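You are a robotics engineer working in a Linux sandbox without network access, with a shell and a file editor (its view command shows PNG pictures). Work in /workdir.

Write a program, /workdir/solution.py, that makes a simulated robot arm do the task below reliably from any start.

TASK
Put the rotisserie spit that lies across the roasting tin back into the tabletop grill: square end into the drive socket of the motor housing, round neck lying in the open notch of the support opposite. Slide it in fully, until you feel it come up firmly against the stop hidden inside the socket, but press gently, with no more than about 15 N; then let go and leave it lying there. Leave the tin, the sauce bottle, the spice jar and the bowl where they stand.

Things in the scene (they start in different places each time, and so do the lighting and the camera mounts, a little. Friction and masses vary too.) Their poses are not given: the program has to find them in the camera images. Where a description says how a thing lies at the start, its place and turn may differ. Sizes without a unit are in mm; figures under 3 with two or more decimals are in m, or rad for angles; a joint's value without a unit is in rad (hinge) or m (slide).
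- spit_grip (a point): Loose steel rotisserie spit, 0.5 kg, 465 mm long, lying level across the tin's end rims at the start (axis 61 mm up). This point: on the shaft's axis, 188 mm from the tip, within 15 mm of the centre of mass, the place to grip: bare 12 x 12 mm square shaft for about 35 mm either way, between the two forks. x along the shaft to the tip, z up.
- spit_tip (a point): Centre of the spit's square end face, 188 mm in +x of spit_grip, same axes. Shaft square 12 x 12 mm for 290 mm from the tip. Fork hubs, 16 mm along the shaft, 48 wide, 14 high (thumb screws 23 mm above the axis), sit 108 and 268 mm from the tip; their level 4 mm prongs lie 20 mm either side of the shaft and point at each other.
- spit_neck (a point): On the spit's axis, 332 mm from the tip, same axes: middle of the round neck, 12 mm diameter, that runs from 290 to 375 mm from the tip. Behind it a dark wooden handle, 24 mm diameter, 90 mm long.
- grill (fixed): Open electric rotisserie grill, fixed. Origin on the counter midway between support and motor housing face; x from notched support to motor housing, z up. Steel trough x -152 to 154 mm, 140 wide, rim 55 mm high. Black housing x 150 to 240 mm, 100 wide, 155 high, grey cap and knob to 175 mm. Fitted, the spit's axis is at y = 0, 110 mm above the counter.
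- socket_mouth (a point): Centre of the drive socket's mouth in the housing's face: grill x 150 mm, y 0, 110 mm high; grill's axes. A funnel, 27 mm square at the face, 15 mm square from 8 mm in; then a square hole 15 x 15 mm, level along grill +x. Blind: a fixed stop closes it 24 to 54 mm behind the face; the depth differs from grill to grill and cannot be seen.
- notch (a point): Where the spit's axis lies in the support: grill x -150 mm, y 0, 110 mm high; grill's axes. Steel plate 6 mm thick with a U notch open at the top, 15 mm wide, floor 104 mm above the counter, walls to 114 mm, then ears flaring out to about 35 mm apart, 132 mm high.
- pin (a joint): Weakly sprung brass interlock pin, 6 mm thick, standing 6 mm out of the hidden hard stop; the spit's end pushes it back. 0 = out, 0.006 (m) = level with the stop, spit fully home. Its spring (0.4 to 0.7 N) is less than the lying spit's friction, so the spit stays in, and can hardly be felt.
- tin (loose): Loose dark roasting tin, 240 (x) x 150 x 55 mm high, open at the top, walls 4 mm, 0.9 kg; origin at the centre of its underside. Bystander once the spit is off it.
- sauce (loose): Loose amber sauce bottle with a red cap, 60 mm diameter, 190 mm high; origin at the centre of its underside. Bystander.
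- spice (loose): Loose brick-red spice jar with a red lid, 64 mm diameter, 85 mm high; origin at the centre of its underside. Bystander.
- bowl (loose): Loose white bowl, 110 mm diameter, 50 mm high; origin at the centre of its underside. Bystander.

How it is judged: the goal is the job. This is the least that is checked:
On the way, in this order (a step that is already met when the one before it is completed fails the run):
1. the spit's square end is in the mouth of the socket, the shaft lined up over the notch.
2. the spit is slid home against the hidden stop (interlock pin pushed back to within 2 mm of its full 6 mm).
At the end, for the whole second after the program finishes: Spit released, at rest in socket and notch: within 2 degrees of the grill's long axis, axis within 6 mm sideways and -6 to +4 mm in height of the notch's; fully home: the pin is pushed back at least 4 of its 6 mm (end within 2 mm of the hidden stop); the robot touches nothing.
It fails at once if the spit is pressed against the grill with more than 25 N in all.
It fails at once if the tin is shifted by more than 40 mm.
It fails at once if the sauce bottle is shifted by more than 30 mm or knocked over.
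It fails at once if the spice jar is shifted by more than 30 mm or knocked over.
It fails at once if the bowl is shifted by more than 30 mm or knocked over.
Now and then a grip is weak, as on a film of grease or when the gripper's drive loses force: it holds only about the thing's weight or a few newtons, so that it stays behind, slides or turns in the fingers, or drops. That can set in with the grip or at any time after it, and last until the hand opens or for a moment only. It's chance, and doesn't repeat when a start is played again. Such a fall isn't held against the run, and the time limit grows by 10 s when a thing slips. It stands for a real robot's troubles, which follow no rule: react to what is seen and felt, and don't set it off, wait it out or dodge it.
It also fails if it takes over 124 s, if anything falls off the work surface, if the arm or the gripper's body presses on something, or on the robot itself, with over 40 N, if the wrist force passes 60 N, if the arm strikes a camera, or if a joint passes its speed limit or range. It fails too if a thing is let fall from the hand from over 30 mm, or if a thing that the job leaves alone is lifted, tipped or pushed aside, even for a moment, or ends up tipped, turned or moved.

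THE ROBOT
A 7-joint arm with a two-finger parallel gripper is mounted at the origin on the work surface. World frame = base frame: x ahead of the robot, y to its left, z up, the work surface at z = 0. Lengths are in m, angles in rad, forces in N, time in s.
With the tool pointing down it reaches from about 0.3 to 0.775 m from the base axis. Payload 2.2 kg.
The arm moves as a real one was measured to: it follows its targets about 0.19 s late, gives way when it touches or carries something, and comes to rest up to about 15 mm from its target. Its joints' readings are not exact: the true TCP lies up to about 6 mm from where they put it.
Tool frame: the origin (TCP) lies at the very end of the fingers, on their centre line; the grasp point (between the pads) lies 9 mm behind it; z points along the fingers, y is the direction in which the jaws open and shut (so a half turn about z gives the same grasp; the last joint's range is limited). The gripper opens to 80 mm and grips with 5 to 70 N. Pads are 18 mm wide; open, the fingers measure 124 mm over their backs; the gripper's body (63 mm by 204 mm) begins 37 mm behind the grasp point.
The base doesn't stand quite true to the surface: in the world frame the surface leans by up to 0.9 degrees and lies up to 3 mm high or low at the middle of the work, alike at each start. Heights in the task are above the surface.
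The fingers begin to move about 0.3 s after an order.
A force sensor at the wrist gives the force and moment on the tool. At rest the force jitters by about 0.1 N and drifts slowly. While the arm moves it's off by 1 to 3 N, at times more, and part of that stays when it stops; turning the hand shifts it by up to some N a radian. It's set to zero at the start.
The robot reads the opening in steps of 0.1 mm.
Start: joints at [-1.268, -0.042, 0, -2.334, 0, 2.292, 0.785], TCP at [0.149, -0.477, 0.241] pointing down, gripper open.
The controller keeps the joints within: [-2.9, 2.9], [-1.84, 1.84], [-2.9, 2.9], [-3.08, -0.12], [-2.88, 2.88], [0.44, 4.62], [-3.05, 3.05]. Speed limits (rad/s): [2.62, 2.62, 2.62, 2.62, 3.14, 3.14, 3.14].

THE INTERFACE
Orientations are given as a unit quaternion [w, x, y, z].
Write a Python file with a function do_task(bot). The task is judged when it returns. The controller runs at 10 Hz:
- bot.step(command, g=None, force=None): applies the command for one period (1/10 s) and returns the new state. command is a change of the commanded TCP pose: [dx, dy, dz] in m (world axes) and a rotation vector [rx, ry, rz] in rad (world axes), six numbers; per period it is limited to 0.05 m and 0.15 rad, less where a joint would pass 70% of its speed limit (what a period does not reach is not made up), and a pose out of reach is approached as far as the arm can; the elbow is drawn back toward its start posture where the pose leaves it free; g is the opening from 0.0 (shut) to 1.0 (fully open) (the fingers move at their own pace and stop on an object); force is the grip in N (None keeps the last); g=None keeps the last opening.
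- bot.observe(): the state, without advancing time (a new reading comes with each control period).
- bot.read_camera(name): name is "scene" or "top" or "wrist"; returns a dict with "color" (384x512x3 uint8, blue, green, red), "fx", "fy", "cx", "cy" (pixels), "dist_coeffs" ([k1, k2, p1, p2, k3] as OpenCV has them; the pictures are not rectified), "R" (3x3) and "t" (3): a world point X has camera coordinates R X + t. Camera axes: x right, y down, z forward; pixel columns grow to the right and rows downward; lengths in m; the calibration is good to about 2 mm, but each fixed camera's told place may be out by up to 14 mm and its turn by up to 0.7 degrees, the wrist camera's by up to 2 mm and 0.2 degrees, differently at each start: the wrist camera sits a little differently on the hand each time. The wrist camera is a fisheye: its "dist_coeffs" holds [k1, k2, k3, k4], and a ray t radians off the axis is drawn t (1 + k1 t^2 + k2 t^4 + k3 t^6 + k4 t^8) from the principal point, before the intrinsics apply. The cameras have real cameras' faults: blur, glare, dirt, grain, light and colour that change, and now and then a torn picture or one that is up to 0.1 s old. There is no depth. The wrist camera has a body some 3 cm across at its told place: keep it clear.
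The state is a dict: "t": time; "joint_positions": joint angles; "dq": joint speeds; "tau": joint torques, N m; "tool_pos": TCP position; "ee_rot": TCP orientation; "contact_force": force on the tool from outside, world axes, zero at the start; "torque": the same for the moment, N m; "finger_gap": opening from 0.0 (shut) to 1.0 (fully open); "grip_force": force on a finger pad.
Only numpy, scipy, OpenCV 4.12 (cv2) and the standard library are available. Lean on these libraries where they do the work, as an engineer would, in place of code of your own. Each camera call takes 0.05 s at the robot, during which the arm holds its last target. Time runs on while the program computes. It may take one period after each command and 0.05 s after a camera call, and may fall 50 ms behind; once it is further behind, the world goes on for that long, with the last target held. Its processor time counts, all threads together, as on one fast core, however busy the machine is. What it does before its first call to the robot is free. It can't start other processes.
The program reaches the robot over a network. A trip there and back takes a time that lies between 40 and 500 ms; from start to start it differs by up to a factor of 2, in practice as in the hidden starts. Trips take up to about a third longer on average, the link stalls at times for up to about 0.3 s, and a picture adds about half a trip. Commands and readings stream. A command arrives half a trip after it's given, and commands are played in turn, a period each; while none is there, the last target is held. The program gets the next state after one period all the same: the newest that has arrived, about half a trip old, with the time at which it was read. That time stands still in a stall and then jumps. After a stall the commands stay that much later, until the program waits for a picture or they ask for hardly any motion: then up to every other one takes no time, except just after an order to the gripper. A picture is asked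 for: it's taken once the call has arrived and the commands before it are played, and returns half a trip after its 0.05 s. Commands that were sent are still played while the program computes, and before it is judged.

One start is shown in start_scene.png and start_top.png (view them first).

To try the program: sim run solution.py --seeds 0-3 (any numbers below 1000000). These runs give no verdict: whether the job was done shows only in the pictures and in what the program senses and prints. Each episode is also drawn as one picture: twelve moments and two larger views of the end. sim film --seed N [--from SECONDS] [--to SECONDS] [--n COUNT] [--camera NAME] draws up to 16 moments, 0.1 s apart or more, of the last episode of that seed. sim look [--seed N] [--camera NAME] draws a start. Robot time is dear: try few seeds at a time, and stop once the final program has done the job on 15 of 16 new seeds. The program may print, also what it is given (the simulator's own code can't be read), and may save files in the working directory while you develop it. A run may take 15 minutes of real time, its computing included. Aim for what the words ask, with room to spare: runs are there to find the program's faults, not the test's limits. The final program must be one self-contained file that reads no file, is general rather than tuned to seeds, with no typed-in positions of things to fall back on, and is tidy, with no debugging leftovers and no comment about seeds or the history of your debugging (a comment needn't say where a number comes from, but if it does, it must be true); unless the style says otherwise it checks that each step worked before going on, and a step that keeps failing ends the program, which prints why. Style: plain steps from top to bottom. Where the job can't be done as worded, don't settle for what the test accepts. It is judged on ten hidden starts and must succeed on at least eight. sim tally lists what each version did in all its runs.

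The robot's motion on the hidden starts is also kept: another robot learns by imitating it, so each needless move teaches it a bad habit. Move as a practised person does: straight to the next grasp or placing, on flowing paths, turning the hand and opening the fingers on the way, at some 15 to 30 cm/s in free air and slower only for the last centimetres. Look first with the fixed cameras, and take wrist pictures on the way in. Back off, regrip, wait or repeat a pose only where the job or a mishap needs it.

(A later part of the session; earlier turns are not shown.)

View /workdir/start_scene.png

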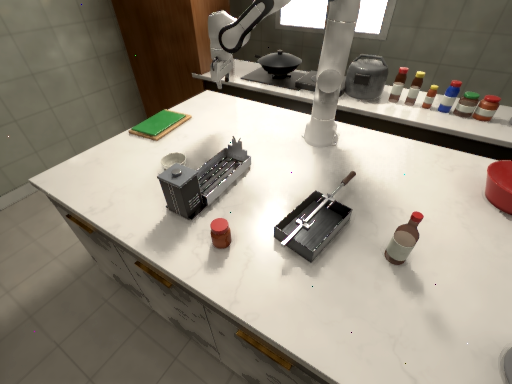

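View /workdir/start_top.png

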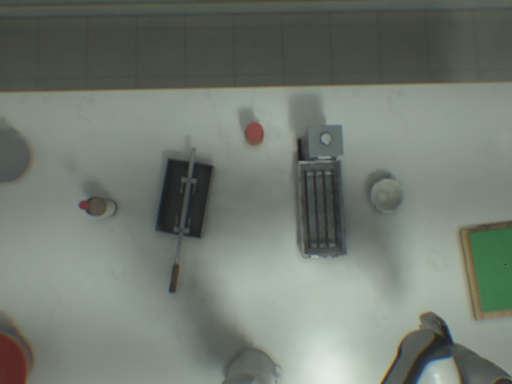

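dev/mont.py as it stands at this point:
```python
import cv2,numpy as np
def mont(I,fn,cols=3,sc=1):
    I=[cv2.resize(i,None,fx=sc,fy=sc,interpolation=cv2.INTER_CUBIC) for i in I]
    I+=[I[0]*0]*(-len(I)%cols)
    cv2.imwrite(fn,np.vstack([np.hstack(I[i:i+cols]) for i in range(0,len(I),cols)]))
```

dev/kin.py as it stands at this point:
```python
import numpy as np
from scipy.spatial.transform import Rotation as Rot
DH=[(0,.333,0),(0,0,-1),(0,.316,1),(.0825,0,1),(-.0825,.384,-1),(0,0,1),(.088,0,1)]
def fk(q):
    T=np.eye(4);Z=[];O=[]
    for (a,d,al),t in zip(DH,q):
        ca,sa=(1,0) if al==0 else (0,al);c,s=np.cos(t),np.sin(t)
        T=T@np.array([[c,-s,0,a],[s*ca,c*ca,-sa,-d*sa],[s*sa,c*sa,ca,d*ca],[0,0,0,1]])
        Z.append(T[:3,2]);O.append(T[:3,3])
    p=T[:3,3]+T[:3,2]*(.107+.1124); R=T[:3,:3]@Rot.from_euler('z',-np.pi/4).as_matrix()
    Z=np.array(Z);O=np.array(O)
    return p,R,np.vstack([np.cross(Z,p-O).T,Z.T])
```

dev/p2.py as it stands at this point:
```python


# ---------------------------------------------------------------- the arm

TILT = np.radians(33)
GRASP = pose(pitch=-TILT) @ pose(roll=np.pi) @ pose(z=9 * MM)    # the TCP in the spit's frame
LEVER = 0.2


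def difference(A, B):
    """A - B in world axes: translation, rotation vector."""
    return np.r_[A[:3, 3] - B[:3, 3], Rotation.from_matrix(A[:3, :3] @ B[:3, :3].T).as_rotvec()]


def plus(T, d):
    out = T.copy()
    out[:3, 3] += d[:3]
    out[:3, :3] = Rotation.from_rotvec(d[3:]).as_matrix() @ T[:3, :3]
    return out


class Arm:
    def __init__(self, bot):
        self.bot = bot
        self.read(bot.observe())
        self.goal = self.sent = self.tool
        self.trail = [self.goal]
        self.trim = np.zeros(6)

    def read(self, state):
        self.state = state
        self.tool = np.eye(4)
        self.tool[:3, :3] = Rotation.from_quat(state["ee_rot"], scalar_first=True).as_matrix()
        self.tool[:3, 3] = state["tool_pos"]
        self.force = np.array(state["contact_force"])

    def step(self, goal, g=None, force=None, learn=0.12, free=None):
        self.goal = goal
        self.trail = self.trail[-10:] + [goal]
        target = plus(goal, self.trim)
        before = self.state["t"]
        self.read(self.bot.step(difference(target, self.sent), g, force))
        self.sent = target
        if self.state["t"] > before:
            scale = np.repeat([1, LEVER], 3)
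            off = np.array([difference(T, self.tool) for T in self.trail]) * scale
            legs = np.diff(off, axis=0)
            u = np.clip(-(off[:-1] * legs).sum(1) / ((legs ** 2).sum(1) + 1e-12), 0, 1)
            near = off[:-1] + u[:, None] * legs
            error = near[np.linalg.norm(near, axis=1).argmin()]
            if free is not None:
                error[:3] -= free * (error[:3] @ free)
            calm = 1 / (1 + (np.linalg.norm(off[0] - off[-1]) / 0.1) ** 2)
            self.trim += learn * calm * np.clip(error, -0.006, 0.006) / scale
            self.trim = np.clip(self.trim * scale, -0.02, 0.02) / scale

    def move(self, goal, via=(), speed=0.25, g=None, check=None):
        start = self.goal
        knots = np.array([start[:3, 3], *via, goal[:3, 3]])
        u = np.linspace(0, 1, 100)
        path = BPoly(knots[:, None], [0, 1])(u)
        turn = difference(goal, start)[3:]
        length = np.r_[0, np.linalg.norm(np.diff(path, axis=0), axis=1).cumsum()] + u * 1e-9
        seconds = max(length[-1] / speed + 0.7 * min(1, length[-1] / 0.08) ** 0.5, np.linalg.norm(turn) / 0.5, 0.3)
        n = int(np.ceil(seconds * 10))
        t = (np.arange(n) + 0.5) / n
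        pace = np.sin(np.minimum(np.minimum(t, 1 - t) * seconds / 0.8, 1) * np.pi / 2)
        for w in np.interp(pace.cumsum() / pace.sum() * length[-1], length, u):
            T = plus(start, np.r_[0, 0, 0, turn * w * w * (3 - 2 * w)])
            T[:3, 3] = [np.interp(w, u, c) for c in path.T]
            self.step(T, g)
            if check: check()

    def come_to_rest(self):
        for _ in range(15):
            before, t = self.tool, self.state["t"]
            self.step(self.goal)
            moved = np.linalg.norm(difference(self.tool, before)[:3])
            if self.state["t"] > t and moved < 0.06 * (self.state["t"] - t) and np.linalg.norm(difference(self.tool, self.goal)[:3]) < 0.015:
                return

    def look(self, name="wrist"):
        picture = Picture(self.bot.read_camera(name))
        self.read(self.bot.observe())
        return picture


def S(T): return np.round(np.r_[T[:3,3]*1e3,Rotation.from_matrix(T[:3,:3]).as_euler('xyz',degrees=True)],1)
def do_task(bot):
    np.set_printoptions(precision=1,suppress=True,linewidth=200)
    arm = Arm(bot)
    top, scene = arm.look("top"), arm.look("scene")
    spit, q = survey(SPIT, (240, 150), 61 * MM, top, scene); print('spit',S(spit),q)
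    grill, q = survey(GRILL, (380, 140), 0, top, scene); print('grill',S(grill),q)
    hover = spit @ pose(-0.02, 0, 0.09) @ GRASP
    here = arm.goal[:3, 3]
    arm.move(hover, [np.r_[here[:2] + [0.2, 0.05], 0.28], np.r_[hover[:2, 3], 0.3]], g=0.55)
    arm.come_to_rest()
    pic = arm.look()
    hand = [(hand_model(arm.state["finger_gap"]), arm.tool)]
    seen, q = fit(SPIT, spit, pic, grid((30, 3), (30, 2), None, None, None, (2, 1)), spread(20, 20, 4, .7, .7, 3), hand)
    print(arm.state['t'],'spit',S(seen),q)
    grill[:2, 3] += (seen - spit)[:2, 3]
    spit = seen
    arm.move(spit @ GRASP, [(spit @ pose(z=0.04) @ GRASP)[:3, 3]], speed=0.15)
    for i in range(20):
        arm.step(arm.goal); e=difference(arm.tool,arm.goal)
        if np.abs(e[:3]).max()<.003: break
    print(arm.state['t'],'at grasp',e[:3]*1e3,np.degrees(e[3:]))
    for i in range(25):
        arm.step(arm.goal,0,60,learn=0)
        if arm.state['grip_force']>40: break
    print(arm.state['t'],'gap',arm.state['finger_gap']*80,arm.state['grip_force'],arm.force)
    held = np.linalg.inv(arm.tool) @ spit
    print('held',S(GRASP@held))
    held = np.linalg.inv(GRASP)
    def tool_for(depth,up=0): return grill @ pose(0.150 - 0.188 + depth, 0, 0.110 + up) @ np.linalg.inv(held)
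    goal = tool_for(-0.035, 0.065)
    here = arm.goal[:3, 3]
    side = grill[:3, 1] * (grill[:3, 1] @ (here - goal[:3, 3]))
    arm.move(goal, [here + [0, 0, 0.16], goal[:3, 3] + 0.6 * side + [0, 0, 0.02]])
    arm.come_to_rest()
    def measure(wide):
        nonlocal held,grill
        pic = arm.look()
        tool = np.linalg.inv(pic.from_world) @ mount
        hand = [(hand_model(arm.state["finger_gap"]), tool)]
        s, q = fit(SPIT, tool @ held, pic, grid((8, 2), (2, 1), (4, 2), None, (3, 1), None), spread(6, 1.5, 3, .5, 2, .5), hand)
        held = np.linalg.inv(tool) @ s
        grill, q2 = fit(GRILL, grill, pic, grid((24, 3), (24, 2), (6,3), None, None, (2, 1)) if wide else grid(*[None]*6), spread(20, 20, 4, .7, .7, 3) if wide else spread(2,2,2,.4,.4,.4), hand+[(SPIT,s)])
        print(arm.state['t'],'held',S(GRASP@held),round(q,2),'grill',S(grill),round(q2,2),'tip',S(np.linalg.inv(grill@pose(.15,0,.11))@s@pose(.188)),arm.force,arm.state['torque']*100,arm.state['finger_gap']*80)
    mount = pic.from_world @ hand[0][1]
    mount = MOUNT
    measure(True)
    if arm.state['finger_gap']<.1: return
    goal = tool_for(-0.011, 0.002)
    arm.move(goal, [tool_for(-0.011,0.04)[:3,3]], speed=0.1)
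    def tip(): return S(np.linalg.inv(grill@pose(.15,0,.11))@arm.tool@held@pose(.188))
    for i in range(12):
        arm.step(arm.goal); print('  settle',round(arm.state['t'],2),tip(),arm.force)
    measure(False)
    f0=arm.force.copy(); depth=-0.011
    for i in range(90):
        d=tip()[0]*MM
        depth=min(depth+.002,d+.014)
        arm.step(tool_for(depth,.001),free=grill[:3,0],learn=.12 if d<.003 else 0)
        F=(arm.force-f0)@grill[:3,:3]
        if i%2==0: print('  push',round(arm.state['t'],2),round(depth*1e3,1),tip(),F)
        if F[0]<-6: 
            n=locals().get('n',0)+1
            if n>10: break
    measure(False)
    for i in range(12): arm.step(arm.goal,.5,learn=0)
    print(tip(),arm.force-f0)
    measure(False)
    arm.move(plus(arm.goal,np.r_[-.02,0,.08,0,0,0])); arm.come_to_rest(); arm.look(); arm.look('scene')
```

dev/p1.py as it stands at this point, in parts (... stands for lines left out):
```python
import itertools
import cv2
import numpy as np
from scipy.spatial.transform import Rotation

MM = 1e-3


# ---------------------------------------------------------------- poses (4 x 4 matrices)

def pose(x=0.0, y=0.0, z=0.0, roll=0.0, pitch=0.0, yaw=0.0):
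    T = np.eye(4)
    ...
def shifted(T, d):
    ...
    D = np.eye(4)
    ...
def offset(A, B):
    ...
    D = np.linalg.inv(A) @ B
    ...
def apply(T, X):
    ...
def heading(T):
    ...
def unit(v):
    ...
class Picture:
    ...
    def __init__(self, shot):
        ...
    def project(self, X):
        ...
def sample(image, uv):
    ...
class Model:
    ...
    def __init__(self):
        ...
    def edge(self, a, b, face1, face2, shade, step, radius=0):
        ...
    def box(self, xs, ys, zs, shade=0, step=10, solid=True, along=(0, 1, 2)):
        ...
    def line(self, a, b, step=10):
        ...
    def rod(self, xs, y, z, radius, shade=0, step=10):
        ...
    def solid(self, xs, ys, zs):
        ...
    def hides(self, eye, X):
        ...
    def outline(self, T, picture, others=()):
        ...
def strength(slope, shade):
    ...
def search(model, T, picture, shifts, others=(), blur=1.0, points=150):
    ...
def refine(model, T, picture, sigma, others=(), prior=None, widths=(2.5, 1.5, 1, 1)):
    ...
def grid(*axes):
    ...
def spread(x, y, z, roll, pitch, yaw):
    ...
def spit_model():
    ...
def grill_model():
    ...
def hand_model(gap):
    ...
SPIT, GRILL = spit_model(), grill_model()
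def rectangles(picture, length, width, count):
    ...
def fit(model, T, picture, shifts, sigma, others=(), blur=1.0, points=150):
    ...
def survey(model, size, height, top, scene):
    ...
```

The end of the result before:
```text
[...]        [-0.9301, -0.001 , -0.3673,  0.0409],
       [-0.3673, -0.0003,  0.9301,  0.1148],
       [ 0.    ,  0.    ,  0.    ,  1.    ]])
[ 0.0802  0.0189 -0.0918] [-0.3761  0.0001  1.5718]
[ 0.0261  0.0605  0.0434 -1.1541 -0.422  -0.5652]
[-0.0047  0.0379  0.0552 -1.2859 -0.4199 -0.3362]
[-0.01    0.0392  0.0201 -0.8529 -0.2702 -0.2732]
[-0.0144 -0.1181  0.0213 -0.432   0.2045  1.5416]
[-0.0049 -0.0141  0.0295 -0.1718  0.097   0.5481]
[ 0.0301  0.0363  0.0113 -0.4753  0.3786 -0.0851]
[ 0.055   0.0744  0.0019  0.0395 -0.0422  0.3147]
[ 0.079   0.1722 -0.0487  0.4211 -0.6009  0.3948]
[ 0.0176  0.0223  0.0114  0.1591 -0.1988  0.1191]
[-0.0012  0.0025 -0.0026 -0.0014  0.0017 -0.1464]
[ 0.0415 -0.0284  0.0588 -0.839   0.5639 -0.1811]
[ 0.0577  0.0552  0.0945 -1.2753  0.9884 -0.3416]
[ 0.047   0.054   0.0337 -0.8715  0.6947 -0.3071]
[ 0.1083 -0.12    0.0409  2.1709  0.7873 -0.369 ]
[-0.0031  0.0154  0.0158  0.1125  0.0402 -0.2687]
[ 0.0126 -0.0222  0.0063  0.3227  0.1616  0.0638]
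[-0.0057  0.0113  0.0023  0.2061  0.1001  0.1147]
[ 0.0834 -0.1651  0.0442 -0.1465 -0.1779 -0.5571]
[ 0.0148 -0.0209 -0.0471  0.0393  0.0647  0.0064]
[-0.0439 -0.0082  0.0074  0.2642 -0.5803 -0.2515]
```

```bash
cd /workdir; sed -i '/mount = /d; s/tool = np.linalg.inv(pic.from_world) @ mount/tool = arm.tool/' dev/p2.py; sed -i 's/^from scipy.spatial/from scipy.interpolate import BPoly\nfrom scipy.spatial/' dev/p1.py; cat dev/p1.py dev/p2.py dev/wrap.py > dev/try.py; sim run dev/try.py --seeds 3-4
```

```text
seed 3: ran (30.84 s, 1.12 s of it while the program computed)
  peaks (forces smoothed over 0.04 s; joint_speed as a share of its limit): {'wrist_N': 10.32, 'joint_speed': 0.68}
  printed:
    data/r_1799215917283606930.pkl
    spit [484.9 257.2  61.    0.    0.  -10.4] 0.8482214945722697
    grill [ 526.1 -245.8   -0.    -0.     0.     2. ] 0.7293408391242011
    7.0917 spit [491.5 267.2  65.1   0.5  -0.1  -9.8] 0.7853199022609565
    10.0417 at grasp [1.5 0.7 2.9] [-0.1 -0.4 -0.3]
    11.1417 gap 11.38285714285714 59.99668478965759 [-0.7 -0.9  1. ]
    held [-0.7  0.  -0.7 -0.1  0.1  0.1]
    16.35 held [-2.1  1.6  2.7  0.   0.3  0.4] 0.76 grill [ 529.8 -237.3   -4.8    0.     1.2    2.2] 0.61 tip [-34.3  18.   69.4   0.2  -0.7   0.4] [-0.3 -0.  -5.6] [  0.6 140.9   0.1] 11.38285714285714
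      settle 18.15 [-15.5  11.7  25.9   0.8  -0.7   0.5] [ 0.4 -3.8 -3.5]
      settle 18.26 [-13.7   9.6  20.7   0.3  -0.6   0.6] [ 0.6 -1.8 -4. ]
      settle 18.34 [-12.7   8.2  17.6   0.1  -0.6   0.7] [ 0.2 -1.7 -2.6]
      settle 18.45 [-12.1   6.7  14.6  -0.1  -0.6   0.7] [-0.1 -2.3 -3.2]
      settle 18.55 [-12.    5.8  12.8  -0.1  -0.6   0.7] [ 0.5 -2.4 -3.6]
      settle 18.67 [-12.    5.   12.2  -0.2  -0.6   0.7] [-0.5 -2.  -3.3]
      settle 18.75 [-11.9   4.4  12.   -0.2  -0.6   0.6] [-0.7 -2.2 -3.7]
      settle 18.85 [-11.8   3.5  11.7  -0.2  -0.5   0.5] [-0.7 -2.3 -3.6]
      settle 18.93 [-11.7   2.9  11.6  -0.2  -0.5   0.4] [-0.5 -2.3 -3.5]
      settle 19.06 [-11.5   2.   11.5  -0.2  -0.5   0.2] [-0.4 -2.2 -3.8]
      settle 19.16 [-11.4   1.4  11.4  -0.3  -0.5   0.2] [-0.6 -1.8 -4.4]
      settle 19.26 [-11.3   1.5  11.2  -0.3  -0.5   0.2] [-0.6 -1.7 -3.8]
    19.8583 held [-0.5  2.1  0.7  0.2  0.8  0.9] 0.75 grill [ 531.7 -236.9   -5.8   -0.1    1.3    1.8] 0.52 tip [-11.1   2.9   5.4  -0.    0.2   1.1] [ 0.  -1.8 -4.1] [-29.3 138.6   2.3] 11.38285714285714
      push 19.95 -9.0 [-11.1   2.8   5.1  -0.    0.2   1.1] [-0.4  0.2  0.1]
      push 20.15 -5.0 [-11.1   2.8   4.8  -0.    0.2   1.1] [-0.6  0.  -0.1]
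      push 20.35 -1.0 [-10.5   1.7   4.6  -0.    0.2   0.9] [-2.1  0.7 -1.1]
      push 20.54 3.0 [-6.4 -1.4  3.5 -0.3  0.2  0.2] [-0.3 -2.   0. ]
      push 20.75 7.0 [-5.3 -3.1  2.3 -0.4  0.3 -0. ] [-1.6 -2.1 -0.3]
      push 20.93 10.1 [-2.4 -3.2  1.2 -0.4  0.3 -0. ] [-1.  -1.4  0.1]
      push 21.15 13.5 [ 0.9 -1.9  1.  -0.3  0.1  0.1] [-1.8 -1.5 -0.3]
      push 21.33 16.9 [ 5.5 -1.6  1.6 -0.4 -0.1  0.2] [-1.5 -1.5 -1.1]
      push 21.55 20.9 [ 9.3 -1.5  2.1 -0.4 -0.2  0.2] [-2.1 -1.6  0.1]
      push 21.75 24.3 [11.7 -1.6  2.4 -0.3 -0.3  0.2] [-1.9 -1.3  0.6]
      push 21.94 26.6 [13.9 -1.7  2.6 -0.1 -0.3  0.2] [-2.  -1.2  0.1]
      push 22.13 29.6 [18.  -1.7  2.9 -0.  -0.4  0.2] [-1.5 -2.2 -0. ]
      push 22.34 33.6 [22.4 -2.   2.7 -0.3 -0.4  0.1] [-2.6 -0.4  1.2]
      push 22.55 37.6 [25.5 -2.2  2.2 -0.6 -0.2  0. ] [-1.6 -1.7  1.3]
      push 22.75 40.8 [28.5 -2.6  1.6 -1.  -0.  -0.1] [-1.8 -0.7  1.5]
      push 22.95 44.1 [31.8 -2.7  1.4 -1.1  0.1 -0.1] [-2.6 -1.2  2.3]
      push 23.15 46.8 [32.8 -2.5  1.1 -1.   0.2 -0.1] [-5.8 -0.3  2.5]
      push 23.35 46.8 [32.8 -2.5  0.7 -0.9  0.3 -0.1] [-7.8 -0.1  3.3]
      push 23.54 46.8 [32.8 -2.4  0.3 -0.8  0.4 -0.1] [-9.9  0.4  3.8]
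      push 23.73 46.8 [32.8 -2.3  0.  -0.7  0.5 -0. ] [-10.3   0.5   4. ]
      push 23.94 46.8 [32.8 -2.  -0.2 -0.8  0.5  0. ] [-10.    0.7   4.2]
      push 24.13 46.8 [32.8 -1.8 -0.3 -0.8  0.6  0.1] [-10.    0.5   3.9]
    24.8417 held [ 1.8  3.8 -1.2  0.4  1.8  1.2] 0.67 grill [ 530.1 -236.2   -4.8   -0.1    1.1    1.5] 0.62 tip [36.8  1.6 -7.6 -0.8  1.9  0.8] [-9.6 -1.5 -0.2] [-20.6 208.3  32.5] 11.38285714285714
    [52.8  6.2  0.5 -0.5  0.9  0.5] [-0.5  1.5  3.5]
    26.6333 held [-6.3  0.6 -3.7  0.4  4.   0.7] 0.52 grill [ 528.6 -235.6   -5.     0.1    1.3    1.2] 0.6 tip [45.2  0.2 -8.3 -0.6  2.8 -0. ] [-0.2  0.2 -0.5] [ 5.1 86.2  1.7] 40.04571428571428
seed 4: ran (31.21 s, 1.68 s of it while the program computed)
  peaks (forces smoothed over 0.04 s; joint_speed as a share of its limit): {'wrist_N': 17.13, 'joint_speed': 0.68}
  printed:
    data/r_1799215917282891924.pkl
    spit [ 494.1 -275.6   61.    -0.     0.   -10. ] 0.8559791683006197
    grill [566.5 266.2  -0.    0.    0.  -10. ] 0.7076315544295472
    6.5667 spit [ 504.5 -281.9   62.8    0.2    0.4   -9.3] 0.8080214243840336
    8.6417 at grasp [-2.9 -1.4  1.4] [-0.7  1.  -0.6]
    9.85 gap 11.38285714285714 59.9842894077301 [ 0.3 -0.   0.3]
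    held [-3.9  2.2 -2.1  1.4 -0.1 -0.4]
    15.3083 held [-0.1 -0.7 -5.4  0.   1.3 -0.1] 0.73 grill [589.8 264.5  -3.3  -0.3   0.1 -10.7] 0.65 tip [-42.8 -29.9  55.1   0.2   1.3   0.3] [ 0.9 -0.2 -5.7] [ 26.2 137.5   1.5] 11.38285714285714
      settle 17.29 [-11.4 -15.8  21.8   0.2   0.5   0.3] [-0.1  1.1 -2.9]
      settle 17.38 [ -9.5 -15.   17.5   0.4   0.4   0. ] [ 1.2  2.2 -2.1]
      settle 17.48 [ -8.4 -13.5  13.4   0.7   0.4  -0.2] [ 0.9  1.7 -4.6]
      settle 17.57 [ -8.4 -12.9   9.1   0.7   0.4  -0.2] [ 0.2  1.9 -3.1]
      settle 17.69 [ -8.3 -13.1   6.    0.5   0.4  -0.3] [-0.6  1.  -0.5]
      settle 17.78 [ -8.4 -13.1   6.2   0.5   0.3  -0.3] [-0.3  0.6 -1.9]
      settle 17.89 [ -8.4 -13.1   6.4   0.5   0.3  -0.3] [-0.3  0.8 -1.8]
      settle 17.97 [ -8.4 -12.9   6.8   0.4   0.2  -0.3] [-0.3  0.3 -1.6]
      settle 18.09 [ -8.4 -12.6   7.5   0.3   0.1  -0.3] [ 0.  -0.6 -1.5]
      settle 18.18 [ -8.4 -12.5   7.9   0.1   0.1  -0.3] [-0.2 -1.  -1.5]
      settle 18.24 [ -8.4 -12.4   8.2   0.1   0.   -0.3] [ 0.1 -1.1 -1.7]
      settle 18.39 [ -8.5 -12.    8.8  -0.1  -0.1  -0.3] [-0.1 -1.7 -1.4]
    19.1917 held [-0.5  0.  -7.1  0.1  2.6  0.2] 0.65 grill [589.4 264.7  -2.   -0.3   0.  -10.8] 0.55 tip [-8.  -7.   2.4 -0.4  0.9  0.5] [-0.4 -0.9 -0.2] [ 14.8 156.5   1.5] 11.38285714285714
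      push 19.35 -9.0 [-8.  -7.   2.5 -0.4  0.9  0.5] [ 0. -0.  0.]
      push 19.57 -5.0 [-8.  -7.   2.5 -0.4  0.9  0.5] [-0.  -0.1  0.1]
      push 19.76 -1.0 [-8.  -7.   2.5 -0.4  0.9  0.5] [ 0.1  0.  -0.2]
      push 19.97 3.0 [-5.3 -7.1  5.8 -0.1  0.2  0.3] [-0.5  0.5  0.1]
      push 20.17 7.0 [-3.9 -6.3  6.5 -0.  -0.1  0.2] [-0.8  0.5  1.3]
      push 20.33 10.3 [-3.  -5.9  6.9 -0.  -0.2  0.3] [-1.6  0.1  1.6]
      push 20.56 12.7 [ 0.  -5.1  7.3  0.1 -0.4  0.2] [-1.9 -0.6  2. ]
      push 20.74 15.9 [ 4.1 -5.7  8.1  0.2 -0.7  0. ] [-1.8 -0.5  2.1]
      push 20.97 19.9 [ 8.4 -6.7  8.9  0.3 -1.  -0.3] [-1.7 -1.2  3.3]
      push 21.15 23.4 [10.4 -6.9  9.4  0.2 -1.1 -0.4] [-2.7 -1.5  4.3]
      push 21.36 26.0 [14.3 -7.   9.9  0.1 -1.3 -0.4] [-2.7 -0.6  3.9]
      push 21.56 30.0 [19.7 -6.8 10.6  0.1 -1.5 -0.3] [-3.  -0.5  4.4]
      push 21.74 34.0 [24.5 -6.7 11.2  0.1 -1.7 -0.3] [-2.5 -0.3  3.6]
      push 21.96 38.0 [28.2 -6.7 11.6  0.  -1.9 -0.3] [-2.2 -0.6  4.6]
      push 22.17 42.0 [31.7 -6.5 11.8 -0.1 -1.9 -0.3] [-1.6 -0.2  3.8]
      push 22.37 46.0 [35.7 -6.4 12.  -0.1 -2.  -0.3] [-1.1 -0.1  3.6]
      push 22.57 50.0 [39.3 -6.4 12.1 -0.2 -2.  -0.3] [-8.6 -1.8  6. ]
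      push 22.77 53.3 [39.3 -6.5 11.8 -0.5 -1.9 -0.3] [-7.3 -1.9  5.6]
      push 22.93 53.3 [39.4 -6.6 11.3 -0.7 -1.8 -0.3] [-8.8 -3.   5.6]
      push 23.17 53.4 [39.4 -6.8 10.5 -1.1 -1.5 -0.4] [-12.3  -3.3   6.6]
      push 23.36 53.4 [39.4 -6.9  9.8 -1.3 -1.4 -0.4] [-14.3  -3.8   7.5]
      push 23.57 53.4 [39.4 -7.1  9.5 -1.4 -1.3 -0.5] [-14.1  -4.2   7.4]
    24.4417 held [ 6.1  2.5 -5.   0.1  2.6  0.3] 0.54 grill [586.7 263.2  -0.3  -0.3   0.5 -10.4] 0.62 tip [47.1 -4.2 11.1 -1.4 -1.5 -0.9] [-15.1  -2.2   7.1] [-20.5 298.6 -13.7] 11.38285714285714
    [ 66.  -12.8  10.4  -0.5  -2.3  -2.3] [1.2 0.7 0. ]
    26.475 held [-4.2  4.5 -6.5 -0.   4.8  0.8] 0.44 grill [583.7 263.7   0.9  -0.3   0.5 -10.2] 0.57 tip [59.9 -8.5 -0.3 -0.6 -0.1 -2. ] [ 0.4  0.2 -0. ] [24.6 90.2  1.1] 40.04571428571428
seed 3 drawn, picture: /workdir/pics/film_8_3.png
seed 4 drawn, picture: /workdir/pics/film_8_4.png
2 run
```

View /workdir/pics/film_8_4.png

```bash
cd /workdir; python3 -c "
import sys;sys.path.insert(0,'dev')
from mont import *
import pickle,glob
I=[]
for f in sorted(glob.glob('data/r_*')):
    d=pickle.load(open(f,'rb')); I+=[(255*(p['color']/255)**.7).astype('uint8') for p in d['pics'] if p['name']=='wrist']
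mont(I,'m.png')"
```

View /workdir/m.png

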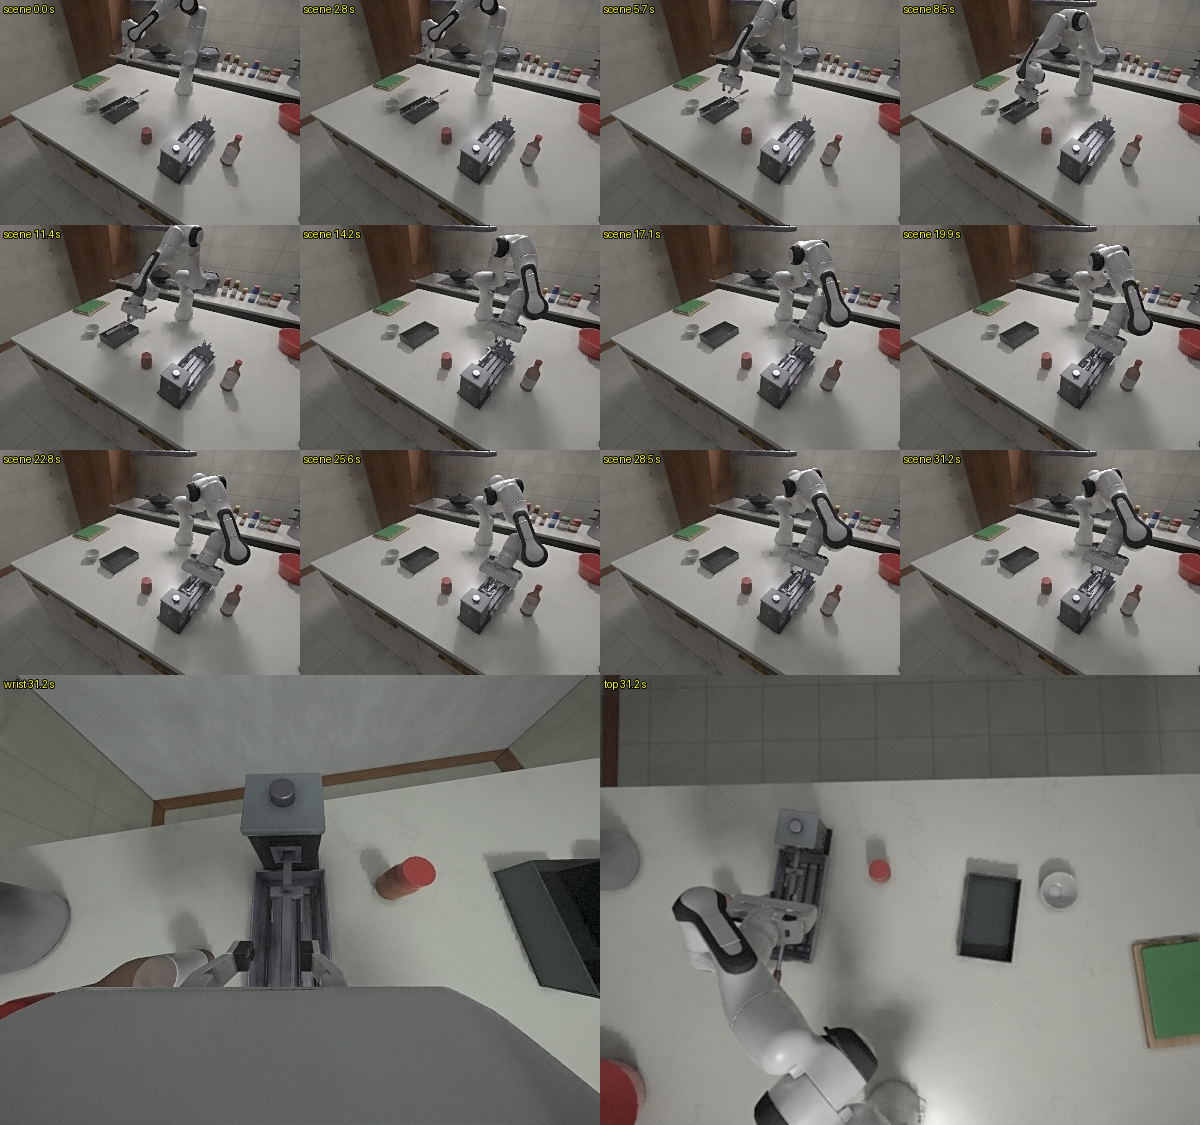

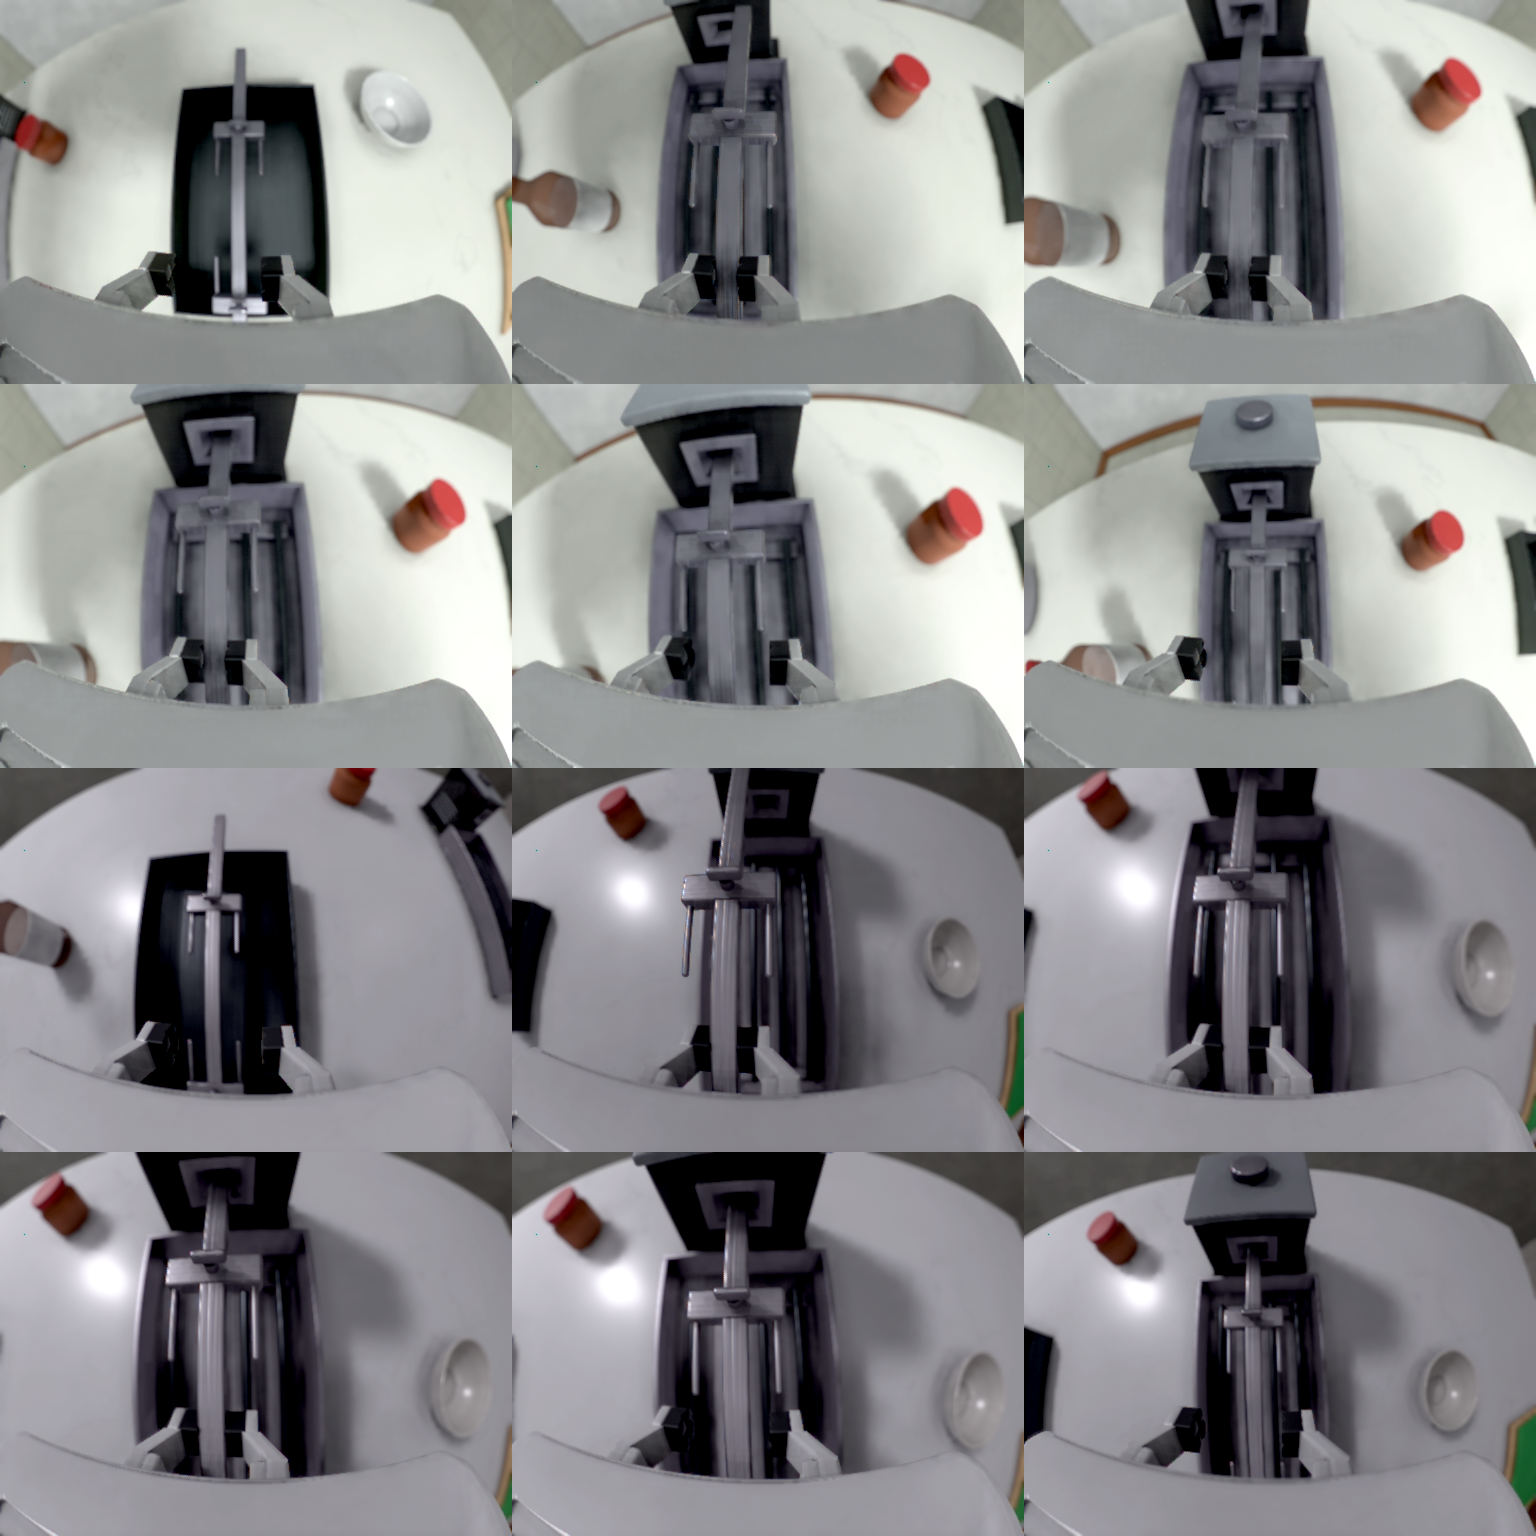

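```bash
cd /workdir; cat > dev/trace.py <<'E'
import sys;sys.path.insert(0,'dev')
from kin import *
import pickle,glob
np.set_printoptions(precision=1,suppress=True,linewidth=220)
d=pickle.load(open(sys.argv[1],'rb'))
a,b,st=map(int,sys.argv[2:5])
s=d['pics'][0]['s'];cp=s['tool_pos'].copy();cR=Rot.from_quat(s['ee_rot'],scalar_first=True)
pi={p['i'] for p in d['pics']}
for i,(c,g,f,s) in enumerate(d['log']):
    cp=cp+c[:3];cR=Rot.from_rotvec(c[3:])*cR
    Rm=Rot.from_quat(s['ee_rot'],scalar_first=True)
    if i in pi and a<=i<b: print('pic')
    if a<=i<b and i%st==0: print(i,round(s['t'],2),cp*1e3,(s['tool_pos']-cp)*1e3,np.degrees((Rm*cR.inv()).as_rotvec()),'q',np.degrees(s['joint_positions']).round().astype(int),'dq',(s['dq']*100).round().astype(int),s['contact_force'],round(s['finger_gap']*80,1),round(s['grip_force']))
E
python3 dev/trace.py data/r_1799215917282891924.pkl 0 160 2
```

```text
pic
0 2.41 [ 150.9 -475.7  240.9] [-2.1 -0.5 -0.4] [ 0.  0. -0.] q [ -73   -2    0 -134    0  131   45] dq [0 0 0 0 0 0 0] [-0.1  0.   0. ] 80.0 0
2 2.58 [ 167.4 -471.3  244.1] [-18.6  -5.   -3.7] [ 0.1  0.1 -0.2] q [ -73   -2    0 -134    0  131   45] dq [0 0 0 0 0 0 0] [ 0.1  0.1 -0. ] 80.0 0
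4 2.8 [ 197.6 -461.7  249.9] [-48.8 -14.6  -9.4] [ 0.5  0.5 -1.2] q [ -73   -2    0 -134    0  131   45] dq [0 0 0 0 0 0 0] [ 0.  -0.   0.2] 80.0 0
6 2.98 [ 236.5 -446.6  256.9] [-87.7 -29.7 -16.4] [ 1.5  1.7 -3.9] q [ -73   -2    0 -134    0  131   45] dq [0 0 0 0 0 0 0] [-0.1 -0.  -0.2] 80.0 0
8 3.21 [ 277.8 -427.1  263.1] [-121.1  -46.7  -22.6] [ 3.2  3.7 -8.1] q [ -72   -2    1 -134    0  131   46] dq [ 8  0 10  0  0  0 13] [1.  0.4 0.5] 72.4 0
10 3.41 [ 318.1 -404.6  267.5] [-135.4  -61.1  -25.7] [  5.3   6.4 -13.3] q [ -71   -2    2 -134    0  131   48] dq [18  0 17  4  0  0 21] [ 0.9 -0.5  0.2] 52.8 0
12 3.61 [ 356.9 -379.5  268.8] [-136.4  -73.   -21.3] [  7.5   9.4 -18.8] q [ -68   -3    4 -133    0  131   50] dq [24 -6 19  2  8  0  9] [0.7 2.9 0.1] 44.2 0
14 3.81 [ 394.  -352.1  265.2] [-130.8  -82.7   -9.2] [  9.7  11.9 -24. ] q [ -65   -4    6 -133    2  132   50] dq [27 -6 17  0 12 16  0] [-0.1 -1.   0.2] 44.0 0
16 3.97 [ 428.2 -323.5  253.7] [-130.8  -96.8    8.4] [ 11.9  14.5 -30.7] q [ -63   -4    8 -134    3  134   50] dq [ 28  -5  15  -7  15  29 -14] [ 0.  -2.3 -1.5] 44.0 0
18 4.16 [ 456.7 -296.8  229.7] [-120.4 -102.1   35.4] [ 13.3  15.9 -34.4] q [ -60   -5    9 -135    5  138   46] dq [ 31  -6  12 -16  25  46 -41] [-0.6 -3.1 -0.3] 44.0 0
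20 4.38 [ 473.  -279.7  195.1] [-93.2 -89.2  68.9] [ 12.5  14.5 -31.6] q [ -55   -5   10 -137    9  145   39] dq [ 37  -1   7 -21  38  59 -65] [ 0.7 -0.1 -0.2] 44.0 0
22 4.58 [ 478.2 -273.8  164.1] [-76.4 -75.4  96.2] [ 11.2  13.  -27.9] q [ -52   -5   11 -139   12  150   34] dq [ 24   0   0 -17  43  50 -77] [ 0.3  1.  -1.7] 44.0 0
24 4.81 [ 478.8 -272.9  146.8] [-47.1 -47.9 106.6] [  7.8   8.1 -18.1] q [ -47   -5   11 -142   22  158   19] dq [  53   15    1  -20  117   74 -150] [ 1.  -2.   2.9] 44.0 0
26 5.01 [ 478.8 -273.   144.4] [-20.9 -17.3  86.9] [ 5.   3.6 -8.9] q [ -41   -1   11 -143   40  166   -2] dq [  37   39   14    1  185   59 -203] [0.4 0.4 0.3] 44.0 0
28 5.2 [ 478.9 -273.5  144.3] [-13.8  -0.2  54.1] [ 3.2  1.4 -3.9] q [ -40    3   14 -142   61  171  -24] dq [   0   46   27   20  177   32 -207] [ 0.2  0.  -1.8] 44.0 0
30 5.41 [ 479.7 -274.3  144.5] [-11.6   6.5  22.1] [ 1.9  0.7 -0.9] q [ -40    9   16 -139   78  174  -44] dq [  -4   39   12   27  103   13 -119] [ 0.3  0.1 -1.4] 44.0 0
32 5.6 [ 480.9 -275.5  144.6] [-10.3   6.6   4.6] [ 1.9  0.7 -0.2] q [ -40   12   17 -137   85  175  -53] dq [ -1  19   0  15  34   3 -41] [ 1.1  0.4 -0.5] 44.0 0
pic
34 6.74 [ 482.9 -276.6  143.7] [-6.8  2.5  4.6] [1.3 0.2 0. ] q [ -38   13   15 -135   88  175  -56] dq [0 0 0 0 0 0 0] [ 0.5 -0.1  0.1] 44.0 0
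36 6.96 [ 488.1 -277.7  135.4] [-12.    3.5  12.8] [1.4 0.2 0. ] q [ -38   13   15 -135   88  175  -56] dq [0 0 0 0 0 0 0] [ 0.6 -0.3  0.3] 44.0 0
38 7.13 [ 496.5 -279.9  120.2] [-20.4   5.7  28.1] [ 1.4  0.2 -0. ] q [ -38   13   15 -135   88  175  -56] dq [0 0 0 0 0 0 0] [ 0.7 -0.4  0.2] 44.0 0
40 7.35 [ 505.7 -282.4   99.6] [-29.    7.9  48.4] [ 1.4 -0.1 -0.2] q [ -38   13   14 -135   89  175  -57] dq [  5   3  -4   4  10   0 -10] [ 0.8 -0.2  0.3] 44.0 0
42 7.56 [ 512.1 -284.    78.4] [-32.2   9.6  65.5] [ 1.3 -0.4 -0.4] q [ -37   14   14 -134   91  175  -59] dq [  9  15  -7  14  28   0 -28] [0.5 0.1 1. ] 44.0 0
44 7.75 [ 514.5 -284.6   62.3] [-28.3   9.4  70.5] [ 1.4 -0.7 -0.4] q [ -36   17   13 -132   95  175  -63] dq [ 13  28 -12  25  39   0 -42] [ 0.9 -0.2  0.3] 44.0 0
46 7.95 [ 514.8 -284.7   53.5] [-20.6   7.1  60.6] [ 1.4 -0.7 -0.3] q [ -34   20   11 -129   99  175  -68] dq [ 19  36 -20  30  43   0 -46] [0.1 2.  0.1] 44.0 0
48 8.13 [ 515.  -284.8   52.5] [-14.9   4.2  40.8] [ 1.3 -0.2 -0.4] q [ -32   24    9 -125  104  175  -73] dq [ 25  35 -26  28  38   0 -37] [ 0.4 -0.9 -0.5] 44.0 0
50 8.36 [ 515.6 -284.8   52.7] [-11.6   2.1  18.2] [ 0.9  0.7 -0.6] q [ -28   28    5 -123  108  175  -76] dq [ 26  23 -27  16  26  -8 -21] [ 0.4  1.  -0.1] 44.0 0
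52 8.55 [ 516.4 -284.7   52.7] [-10.6   1.2   6.5] [ 0.6  1.1 -0.7] q [ -26   30    2 -121  110  174  -78] dq [ 23  11 -24   7  12  -9  -6] [-0.2 -0.2 -0.7] 44.0 0
54 8.71 [ 517.1 -284.4   52.8] [-10.3   0.1   2.9] [ 0.3  1.4 -0.8] q [ -24   30    0 -121  111  173  -78] dq [ 18   3 -19   2   2  -6   0] [ 0.7 -0.   0. ] 44.0 0
56 8.94 [ 517.1 -284.4   52.8] [-8.9 -0.8  3.4] [-0.2  1.4 -0.3] q [ -22   30   -2 -121  111  172  -78] dq [ 13   0 -14   0   0  -6   0] [ 0.9  0.  -0.3] 44.0 0
58 9.16 [ 517.1 -284.4   52.8] [-7.5 -1.5  4.4] [-0.4  1.1  0. ] q [ -20   30   -3 -121  111  172  -78] dq [ 11   0 -12   0   0  -7   3] [0.5 0.  0.5] 44.0 0
60 9.34 [ 517.1 -284.4   52.8] [-6.2 -1.6  4.7] [-0.4  0.9  0.1] q [ -19   31   -5 -121  111  171  -78] dq [  9   1 -10   0   0  -6   3] [ 0.5 -0.3  0.4] 44.0 0
62 9.55 [ 517.1 -284.4   52.8] [-5.5 -1.8  4.6] [-0.3  0.8  0.2] q [ -18   31   -6 -121  111  170  -77] dq [ 8  1 -8  0  0 -3  3] [ 0.7 -0.2  0.5] 37.9 0
64 9.74 [ 517.1 -284.4   52.8] [-5.  -1.9  4.5] [-0.3  0.8  0.2] q [ -18   31   -7 -121  111  170  -77] dq [ 7  1 -6  0 -2 -3  2] [ 0.6 -0.   0.4] 19.3 0
66 9.92 [ 517.1 -284.4   55.1] [-4.3 -1.1  2.1] [-0.3  0.8  0.2] q [ -17   31   -7 -121  111  170  -77] dq [ 7  1 -6  0  0 -1  3] [-0.2  0.4  0.6] 11.4 60
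68 10.14 [ 515.9 -282.3   73.2] [ -2.8  -3.4 -15.9] [-0.7  0.9  0.2] q [ -16   31   -8 -121  111  169  -76] dq [ 5  0 -5  0  0 -2  2] [-0.1  0.9  0.5] 11.4 60
70 10.36 [ 513.  -272.   105.1] [  0.3 -14.  -47.8] [-1.1  0.9  0.3] q [ -16   31   -9 -121  111  169  -76] dq [ 4  0 -5  0  0 -2  1] [-0.3  0.7  0.3] 11.4 60
72 10.56 [ 507.2 -244.   138.4] [  6.2 -42.1 -81. ] [-1.3  1.   0.4] q [ -15   31   -9 -121  111  169  -76] dq [ 3  0 -3  0  0  0  4] [ 0.9 -0.3 -2.6] 11.4 60
74 10.73 [ 500.6 -202.1  160.3] [  12.9  -84.1 -102.8] [-1.1  1.3  0.2] q [ -15   31   -9 -121  110  169  -74] dq [  1  -1   0  -3 -30   0  33] [ 0.5 -0.6 -5.7] 11.4 60
76 10.96 [ 495.2 -156.   172.1] [  19.3 -127.7 -100.6] [-0.2  1.7  0.4] q [ -15   29   -9 -123  103  169  -68] dq [  6 -37   0 -25 -57   2  63] [ 1.9 -1.1 -6. ] 11.4 60
78 11.16 [ 491.3 -108.8  177.9] [  23.4 -158.2  -72. ] [0.3 1.4 0.2] q [ -13   23   -8 -127   97  171  -60] dq [ 15 -61  16 -45 -41  25  62] [ 0.5 -2.2 -4. ] 11.4 60
80 11.36 [488.9 -61.5 180.3] [  21.9 -165.1  -42.3] [0.7 1.  0.1] q [ -11   16   -6 -132   95  174  -54] dq [ 27 -55  26 -47  -5  33  42] [-1.1 -0.4 -5.1] 11.4 60
82 11.54 [488.1 -14.1 180.7] [  15.9 -166.5  -26.4] [0.8 1.3 0.6] q [  -8   11   -3 -137   95  178  -50] dq [ 30 -36  28 -36   9  34  30] [-0.2  1.7 -6.5] 11.4 60
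84 11.73 [488.6  33.4 179.6] [   7.8 -167.2  -17.5] [1.1 1.5 0.6] q [  -5    8    0 -139   99  182  -49] dq [ 37 -18  22 -13  64  35  -5] [ 0.4  1.5 -5.9] 11.4 60
86 11.95 [490.6  80.9 177.7] [  -4.7 -163.6  -12.5] [ 1.4  1.6 -0.1] q [   4    7   -1 -139  114  186  -58] dq [ 118   -5  -74   15  171   25 -130] [-0.3 -0.  -2.6] 11.4 60
88 12.16 [494.2 128.3 175.2] [ -14.9 -173.8   -7.9] [1.6 1.5 0.1] q [  22    7  -17 -137  130  187  -70] dq [ 176    1 -152   11   99    5  -67] [-0.3  0.1 -4.1] 11.4 60
90 12.35 [499.2 175.5 172.4] [ -20.6 -188.6   -2.1] [1.9 1.  0.3] q [  41    8  -32 -136  137  188  -73] dq [ 166   16 -121    7   29    8   11] [ 2.3 -1.6 -3.6] 11.4 60
92 12.56 [505.1 218.9 169.8] [ -25.9 -180.7    0.8] [2.  1.2 1.1] q [  57   11  -40 -135  138  189  -67] dq [ 81  27 -13  17  -3  21  73] [ 0.2 -0.7 -5.8] 11.4 60
94 12.74 [510.4 252.  167.9] [ -29.8 -167.5    1.1] [2.  1.4 1.1] q [  62   14  -39 -133  136  192  -58] dq [ 15  28  43  25 -28  26  82] [-1.8  1.2 -5.1] 11.4 60
96 12.96 [513.7 269.8 167.1] [ -29.9 -134.4   -0.7] [1.5 1.5 1.3] q [  60   17  -31 -129  132  196  -49] dq [-32  26  85  38 -26  39  63] [ 0.1 -0.3 -5.1] 11.4 60
98 13.16 [514.5 272.1 167.3] [-27.1 -91.2  -4. ] [1.2 1.6 1.5] q [  55   20  -20 -124  130  200  -44] dq [-48  28  86  47 -14  39  33] [ 1.4 -0.8 -7.4] 11.4 60
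100 13.36 [515.  272.1 167.8] [-21.6 -55.9  -7.6] [1.1 1.7 1.5] q [  50   23  -12 -119  129  205  -41] dq [-42  27  66  44 -12  34  18] [-1.6  1.6 -5.2] 11.4 60
102 13.53 [515.8 272.  168.6] [-17.1 -35.5 -10.9] [1.  1.8 1.5] q [  46   26   -6 -115  127  208  -39] dq [-34  20  49  30 -16  25  15] [ 0.9  0.5 -5.6] 11.4 60
104 13.76 [516.7 272.  169.8] [-13.2 -26.4 -14.5] [0.9 2.  1.3] q [  43   27   -1 -113  125  210  -37] dq [-27   6  31   5 -20  12  15] [ 0.  -0.3 -5.5] 11.4 60
106 13.96 [517.4 273.4 171.2] [-11.6 -28.9 -15.7] [0.8 2.2 1.1] q [  40   27    3 -113  123  211  -36] dq [-24   0  26   0 -17   9  12] [ 0.3 -0.2 -5.1] 11.4 60
108 14.14 [518.3 274.9 172.7] [-10.9 -30.9 -15.7] [0.9 2.3 1. ] q [  37   27    5 -113  121  212  -35] dq [-20   1  23   0 -15   8  11] [ 0.9  0.3 -5.1] 11.4 60
110 14.36 [518.8 276.3 174.1] [-10.6 -31.9 -15.6] [0.8 2.3 0.8] q [  35   28    8 -113  120  213  -33] dq [-16   1  19   0 -12   8   9] [ 0.3 -0.2 -5.2] 11.4 60
112 14.56 [519.2 277.8 175.5] [-10.6 -32.7 -16. ] [0.8 2.3 0.6] q [  33   28   10 -113  118  214  -32] dq [-13   1  17   0 -11   7   8] [ 0.7 -0.3 -4.9] 11.4 60
pic
114 15.88 [522.  279.4 175. ] [-11.7 -29.7 -11. ] [0.7 2.  0.5] q [  29   28   15 -112  115  216  -31] dq [0 0 0 0 0 0 0] [ 0.4 -0.2 -5.1] 11.4 60
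116 16.07 [529.3 281.2 170.5] [-19.  -31.5  -6.5] [0.7 2.1 0.4] q [  29   28   15 -112  115  216  -31] dq [0 0 0 0 0 0 0] [ 0.5 -0.3 -5.2] 11.4 60
118 16.29 [539.3 283.2 162.2] [-29.  -33.4   1.9] [0.8 2.3 0.5] q [  29   28   15 -112  115  216  -31] dq [-3  1  4  1 -3  2  1] [-0.1 -0.7 -5.3] 11.4 60
120 16.49 [548.9 285.1 149.8] [-37.  -33.7  14.5] [0.9 2.5 0.7] q [  29   29   16 -112  115  217  -30] dq [-7  5  8  6 -5  3  0] [-0.1 -0.7 -4.6] 11.4 60
122 16.68 [554.5 286.6 136.2] [-37.2 -33.6  25.7] [1.1 2.7 1.1] q [  28   30   17 -111  114  217  -30] dq [-8 13  6 13 -9  2  1] [ 0.9 -1.  -4.7] 11.4 60
124 16.89 [556.4 287.7 125.2] [-29.2 -33.4  29.4] [1.1 2.7 1.2] q [  27   32   17 -109  113  217  -30] dq [ -5  20   2  16 -15   1   7] [ 0.2  0.2 -4.6] 11.4 60
126 17.07 [556.6 288.7 119.2] [-20.2 -33.2  24.6] [1.  2.4 1.1] q [  27   34   17 -108  111  217  -29] dq [ -1  23   0  14 -20   0  15] [ 1.3  0.  -4.6] 11.4 60
128 17.29 [556.5 289.8 118.4] [-13.  -32.1   9.7] [1.  2.3 0.9] q [  27   37   17 -106  108  217  -27] dq [  0  19   1  10 -18   0  22] [-0.1  1.1 -2.9] 11.4 60
130 17.48 [556.4 291.  118.5] [ -9.2 -30.2   0.9] [1.5 2.1 0.5] q [  27   38   17 -105  107  217  -25] dq [  1  11   2   3 -11  -1  15] [ 0.9  1.7 -4.6] 11.4 60
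132 17.69 [556.2 292.3 118.4] [ -8.8 -30.9  -6.4] [1.5 2.2 0.3] q [  27   39   17 -105  106  217  -23] dq [ 0  1  1  1 -3  4  4] [-0.6  1.  -0.5] 11.4 60
134 17.89 [556.1 293.7 118.4] [ -8.7 -32.2  -6.2] [1.5 2.2 0.2] q [  27   39   17 -105  106  217  -23] dq [ 0  0  1  1 -1  2  0] [-0.3  0.8 -1.8] 11.4 60
136 18.09 [555.9 293.9 118.1] [ -8.5 -32.   -5.4] [1.4 2.1 0.2] q [  27   39   17 -105  105  218  -23] dq [ 0  1  1  1 -2  3  0] [ 0.  -0.6 -1.5] 11.4 60
138 18.24 [555.9 293.9 116.8] [ -8.4 -31.7  -3.8] [1.3 2.  0.1] q [  27   39   18 -105  105  218  -23] dq [ 0  1  1  1 -2  4  0] [ 0.1 -1.1 -1.7] 11.4 60
pic
140 19.35 [557.4 293.1 117.4] [ -9.4 -28.6  -4.3] [1.  3.  0.8] q [  27   40   18 -104  104  219  -23] dq [0 0 0 0 0 0 0] [-0.4 -0.9 -0.1] 11.4 60
142 19.57 [561.7 292.4 116.3] [-13.7 -27.9  -3.3] [0.9 3.2 0.9] q [  27   40   18 -104  104  219  -23] dq [0 0 0 0 0 0 0] [-0.5 -1.  -0.1] 11.4 60
144 19.76 [566.  291.6 115.3] [-18.  -27.1  -2.2] [0.9 3.4 1.1] q [  27   40   18 -104  104  219  -23] dq [0 0 0 0 0 0 0] [-0.4 -0.9 -0.4] 11.4 60
146 19.97 [570.3 290.9 114.2] [-19.5 -26.1   0.1] [0.9 2.9 0.9] q [  27   40   18 -104  103  219  -22] dq [  1   2   0   0 -13   1  13] [-0.8 -0.3 -0. ] 11.4 60
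148 20.17 [574.6 290.1 113. ] [-22.2 -24.9   1.1] [1.  2.6 1. ] q [  27   40   18 -104  103  219  -21] dq [ 0  1  0  0 -3  0  2] [-1.1 -0.3  1.1] 11.4 60
150 20.33 [578.1 289.5 111.7] [-24.8 -24.1   2.3] [1.  2.5 1.1] q [  27   40   18 -104  102  219  -21] dq [ 0  2 -1  3 -1  0  0] [-1.9 -0.5  1.4] 11.4 60
152 20.56 [580.8 289.1 110.5] [-24.3 -23.4   3.2] [1.  2.2 1.1] q [  27   41   18 -104  102  219  -21] dq [ 0  3 -1  5 -1  0  0] [-2.4 -1.1  1.9] 11.4 60
154 20.74 [584.2 288.5 109.4] [-23.7 -23.5   4.3] [1.  1.8 0.9] q [  27   41   18 -103  102  219  -21] dq [ 0  4 -3  7  0  0  0] [-2.3 -1.1  2. ] 11.4 60
156 20.97 [588.2 287.7 108.8] [-23.5 -23.5   4.8] [1.1 1.4 0.6] q [  27   41   17 -102  102  219  -21] dq [ 0  3 -1  5  0  2 -2] [-2.4 -1.8  3.2] 11.4 60
158 21.15 [591.7 287.1 108.8] [-24.9 -23.2   4.8] [1.  1.3 0.6] q [  27   42   17 -102  102  219  -21] dq [-1  3  0  5  0  1 -3] [-3.4 -1.8  4.2] 11.4 60
```

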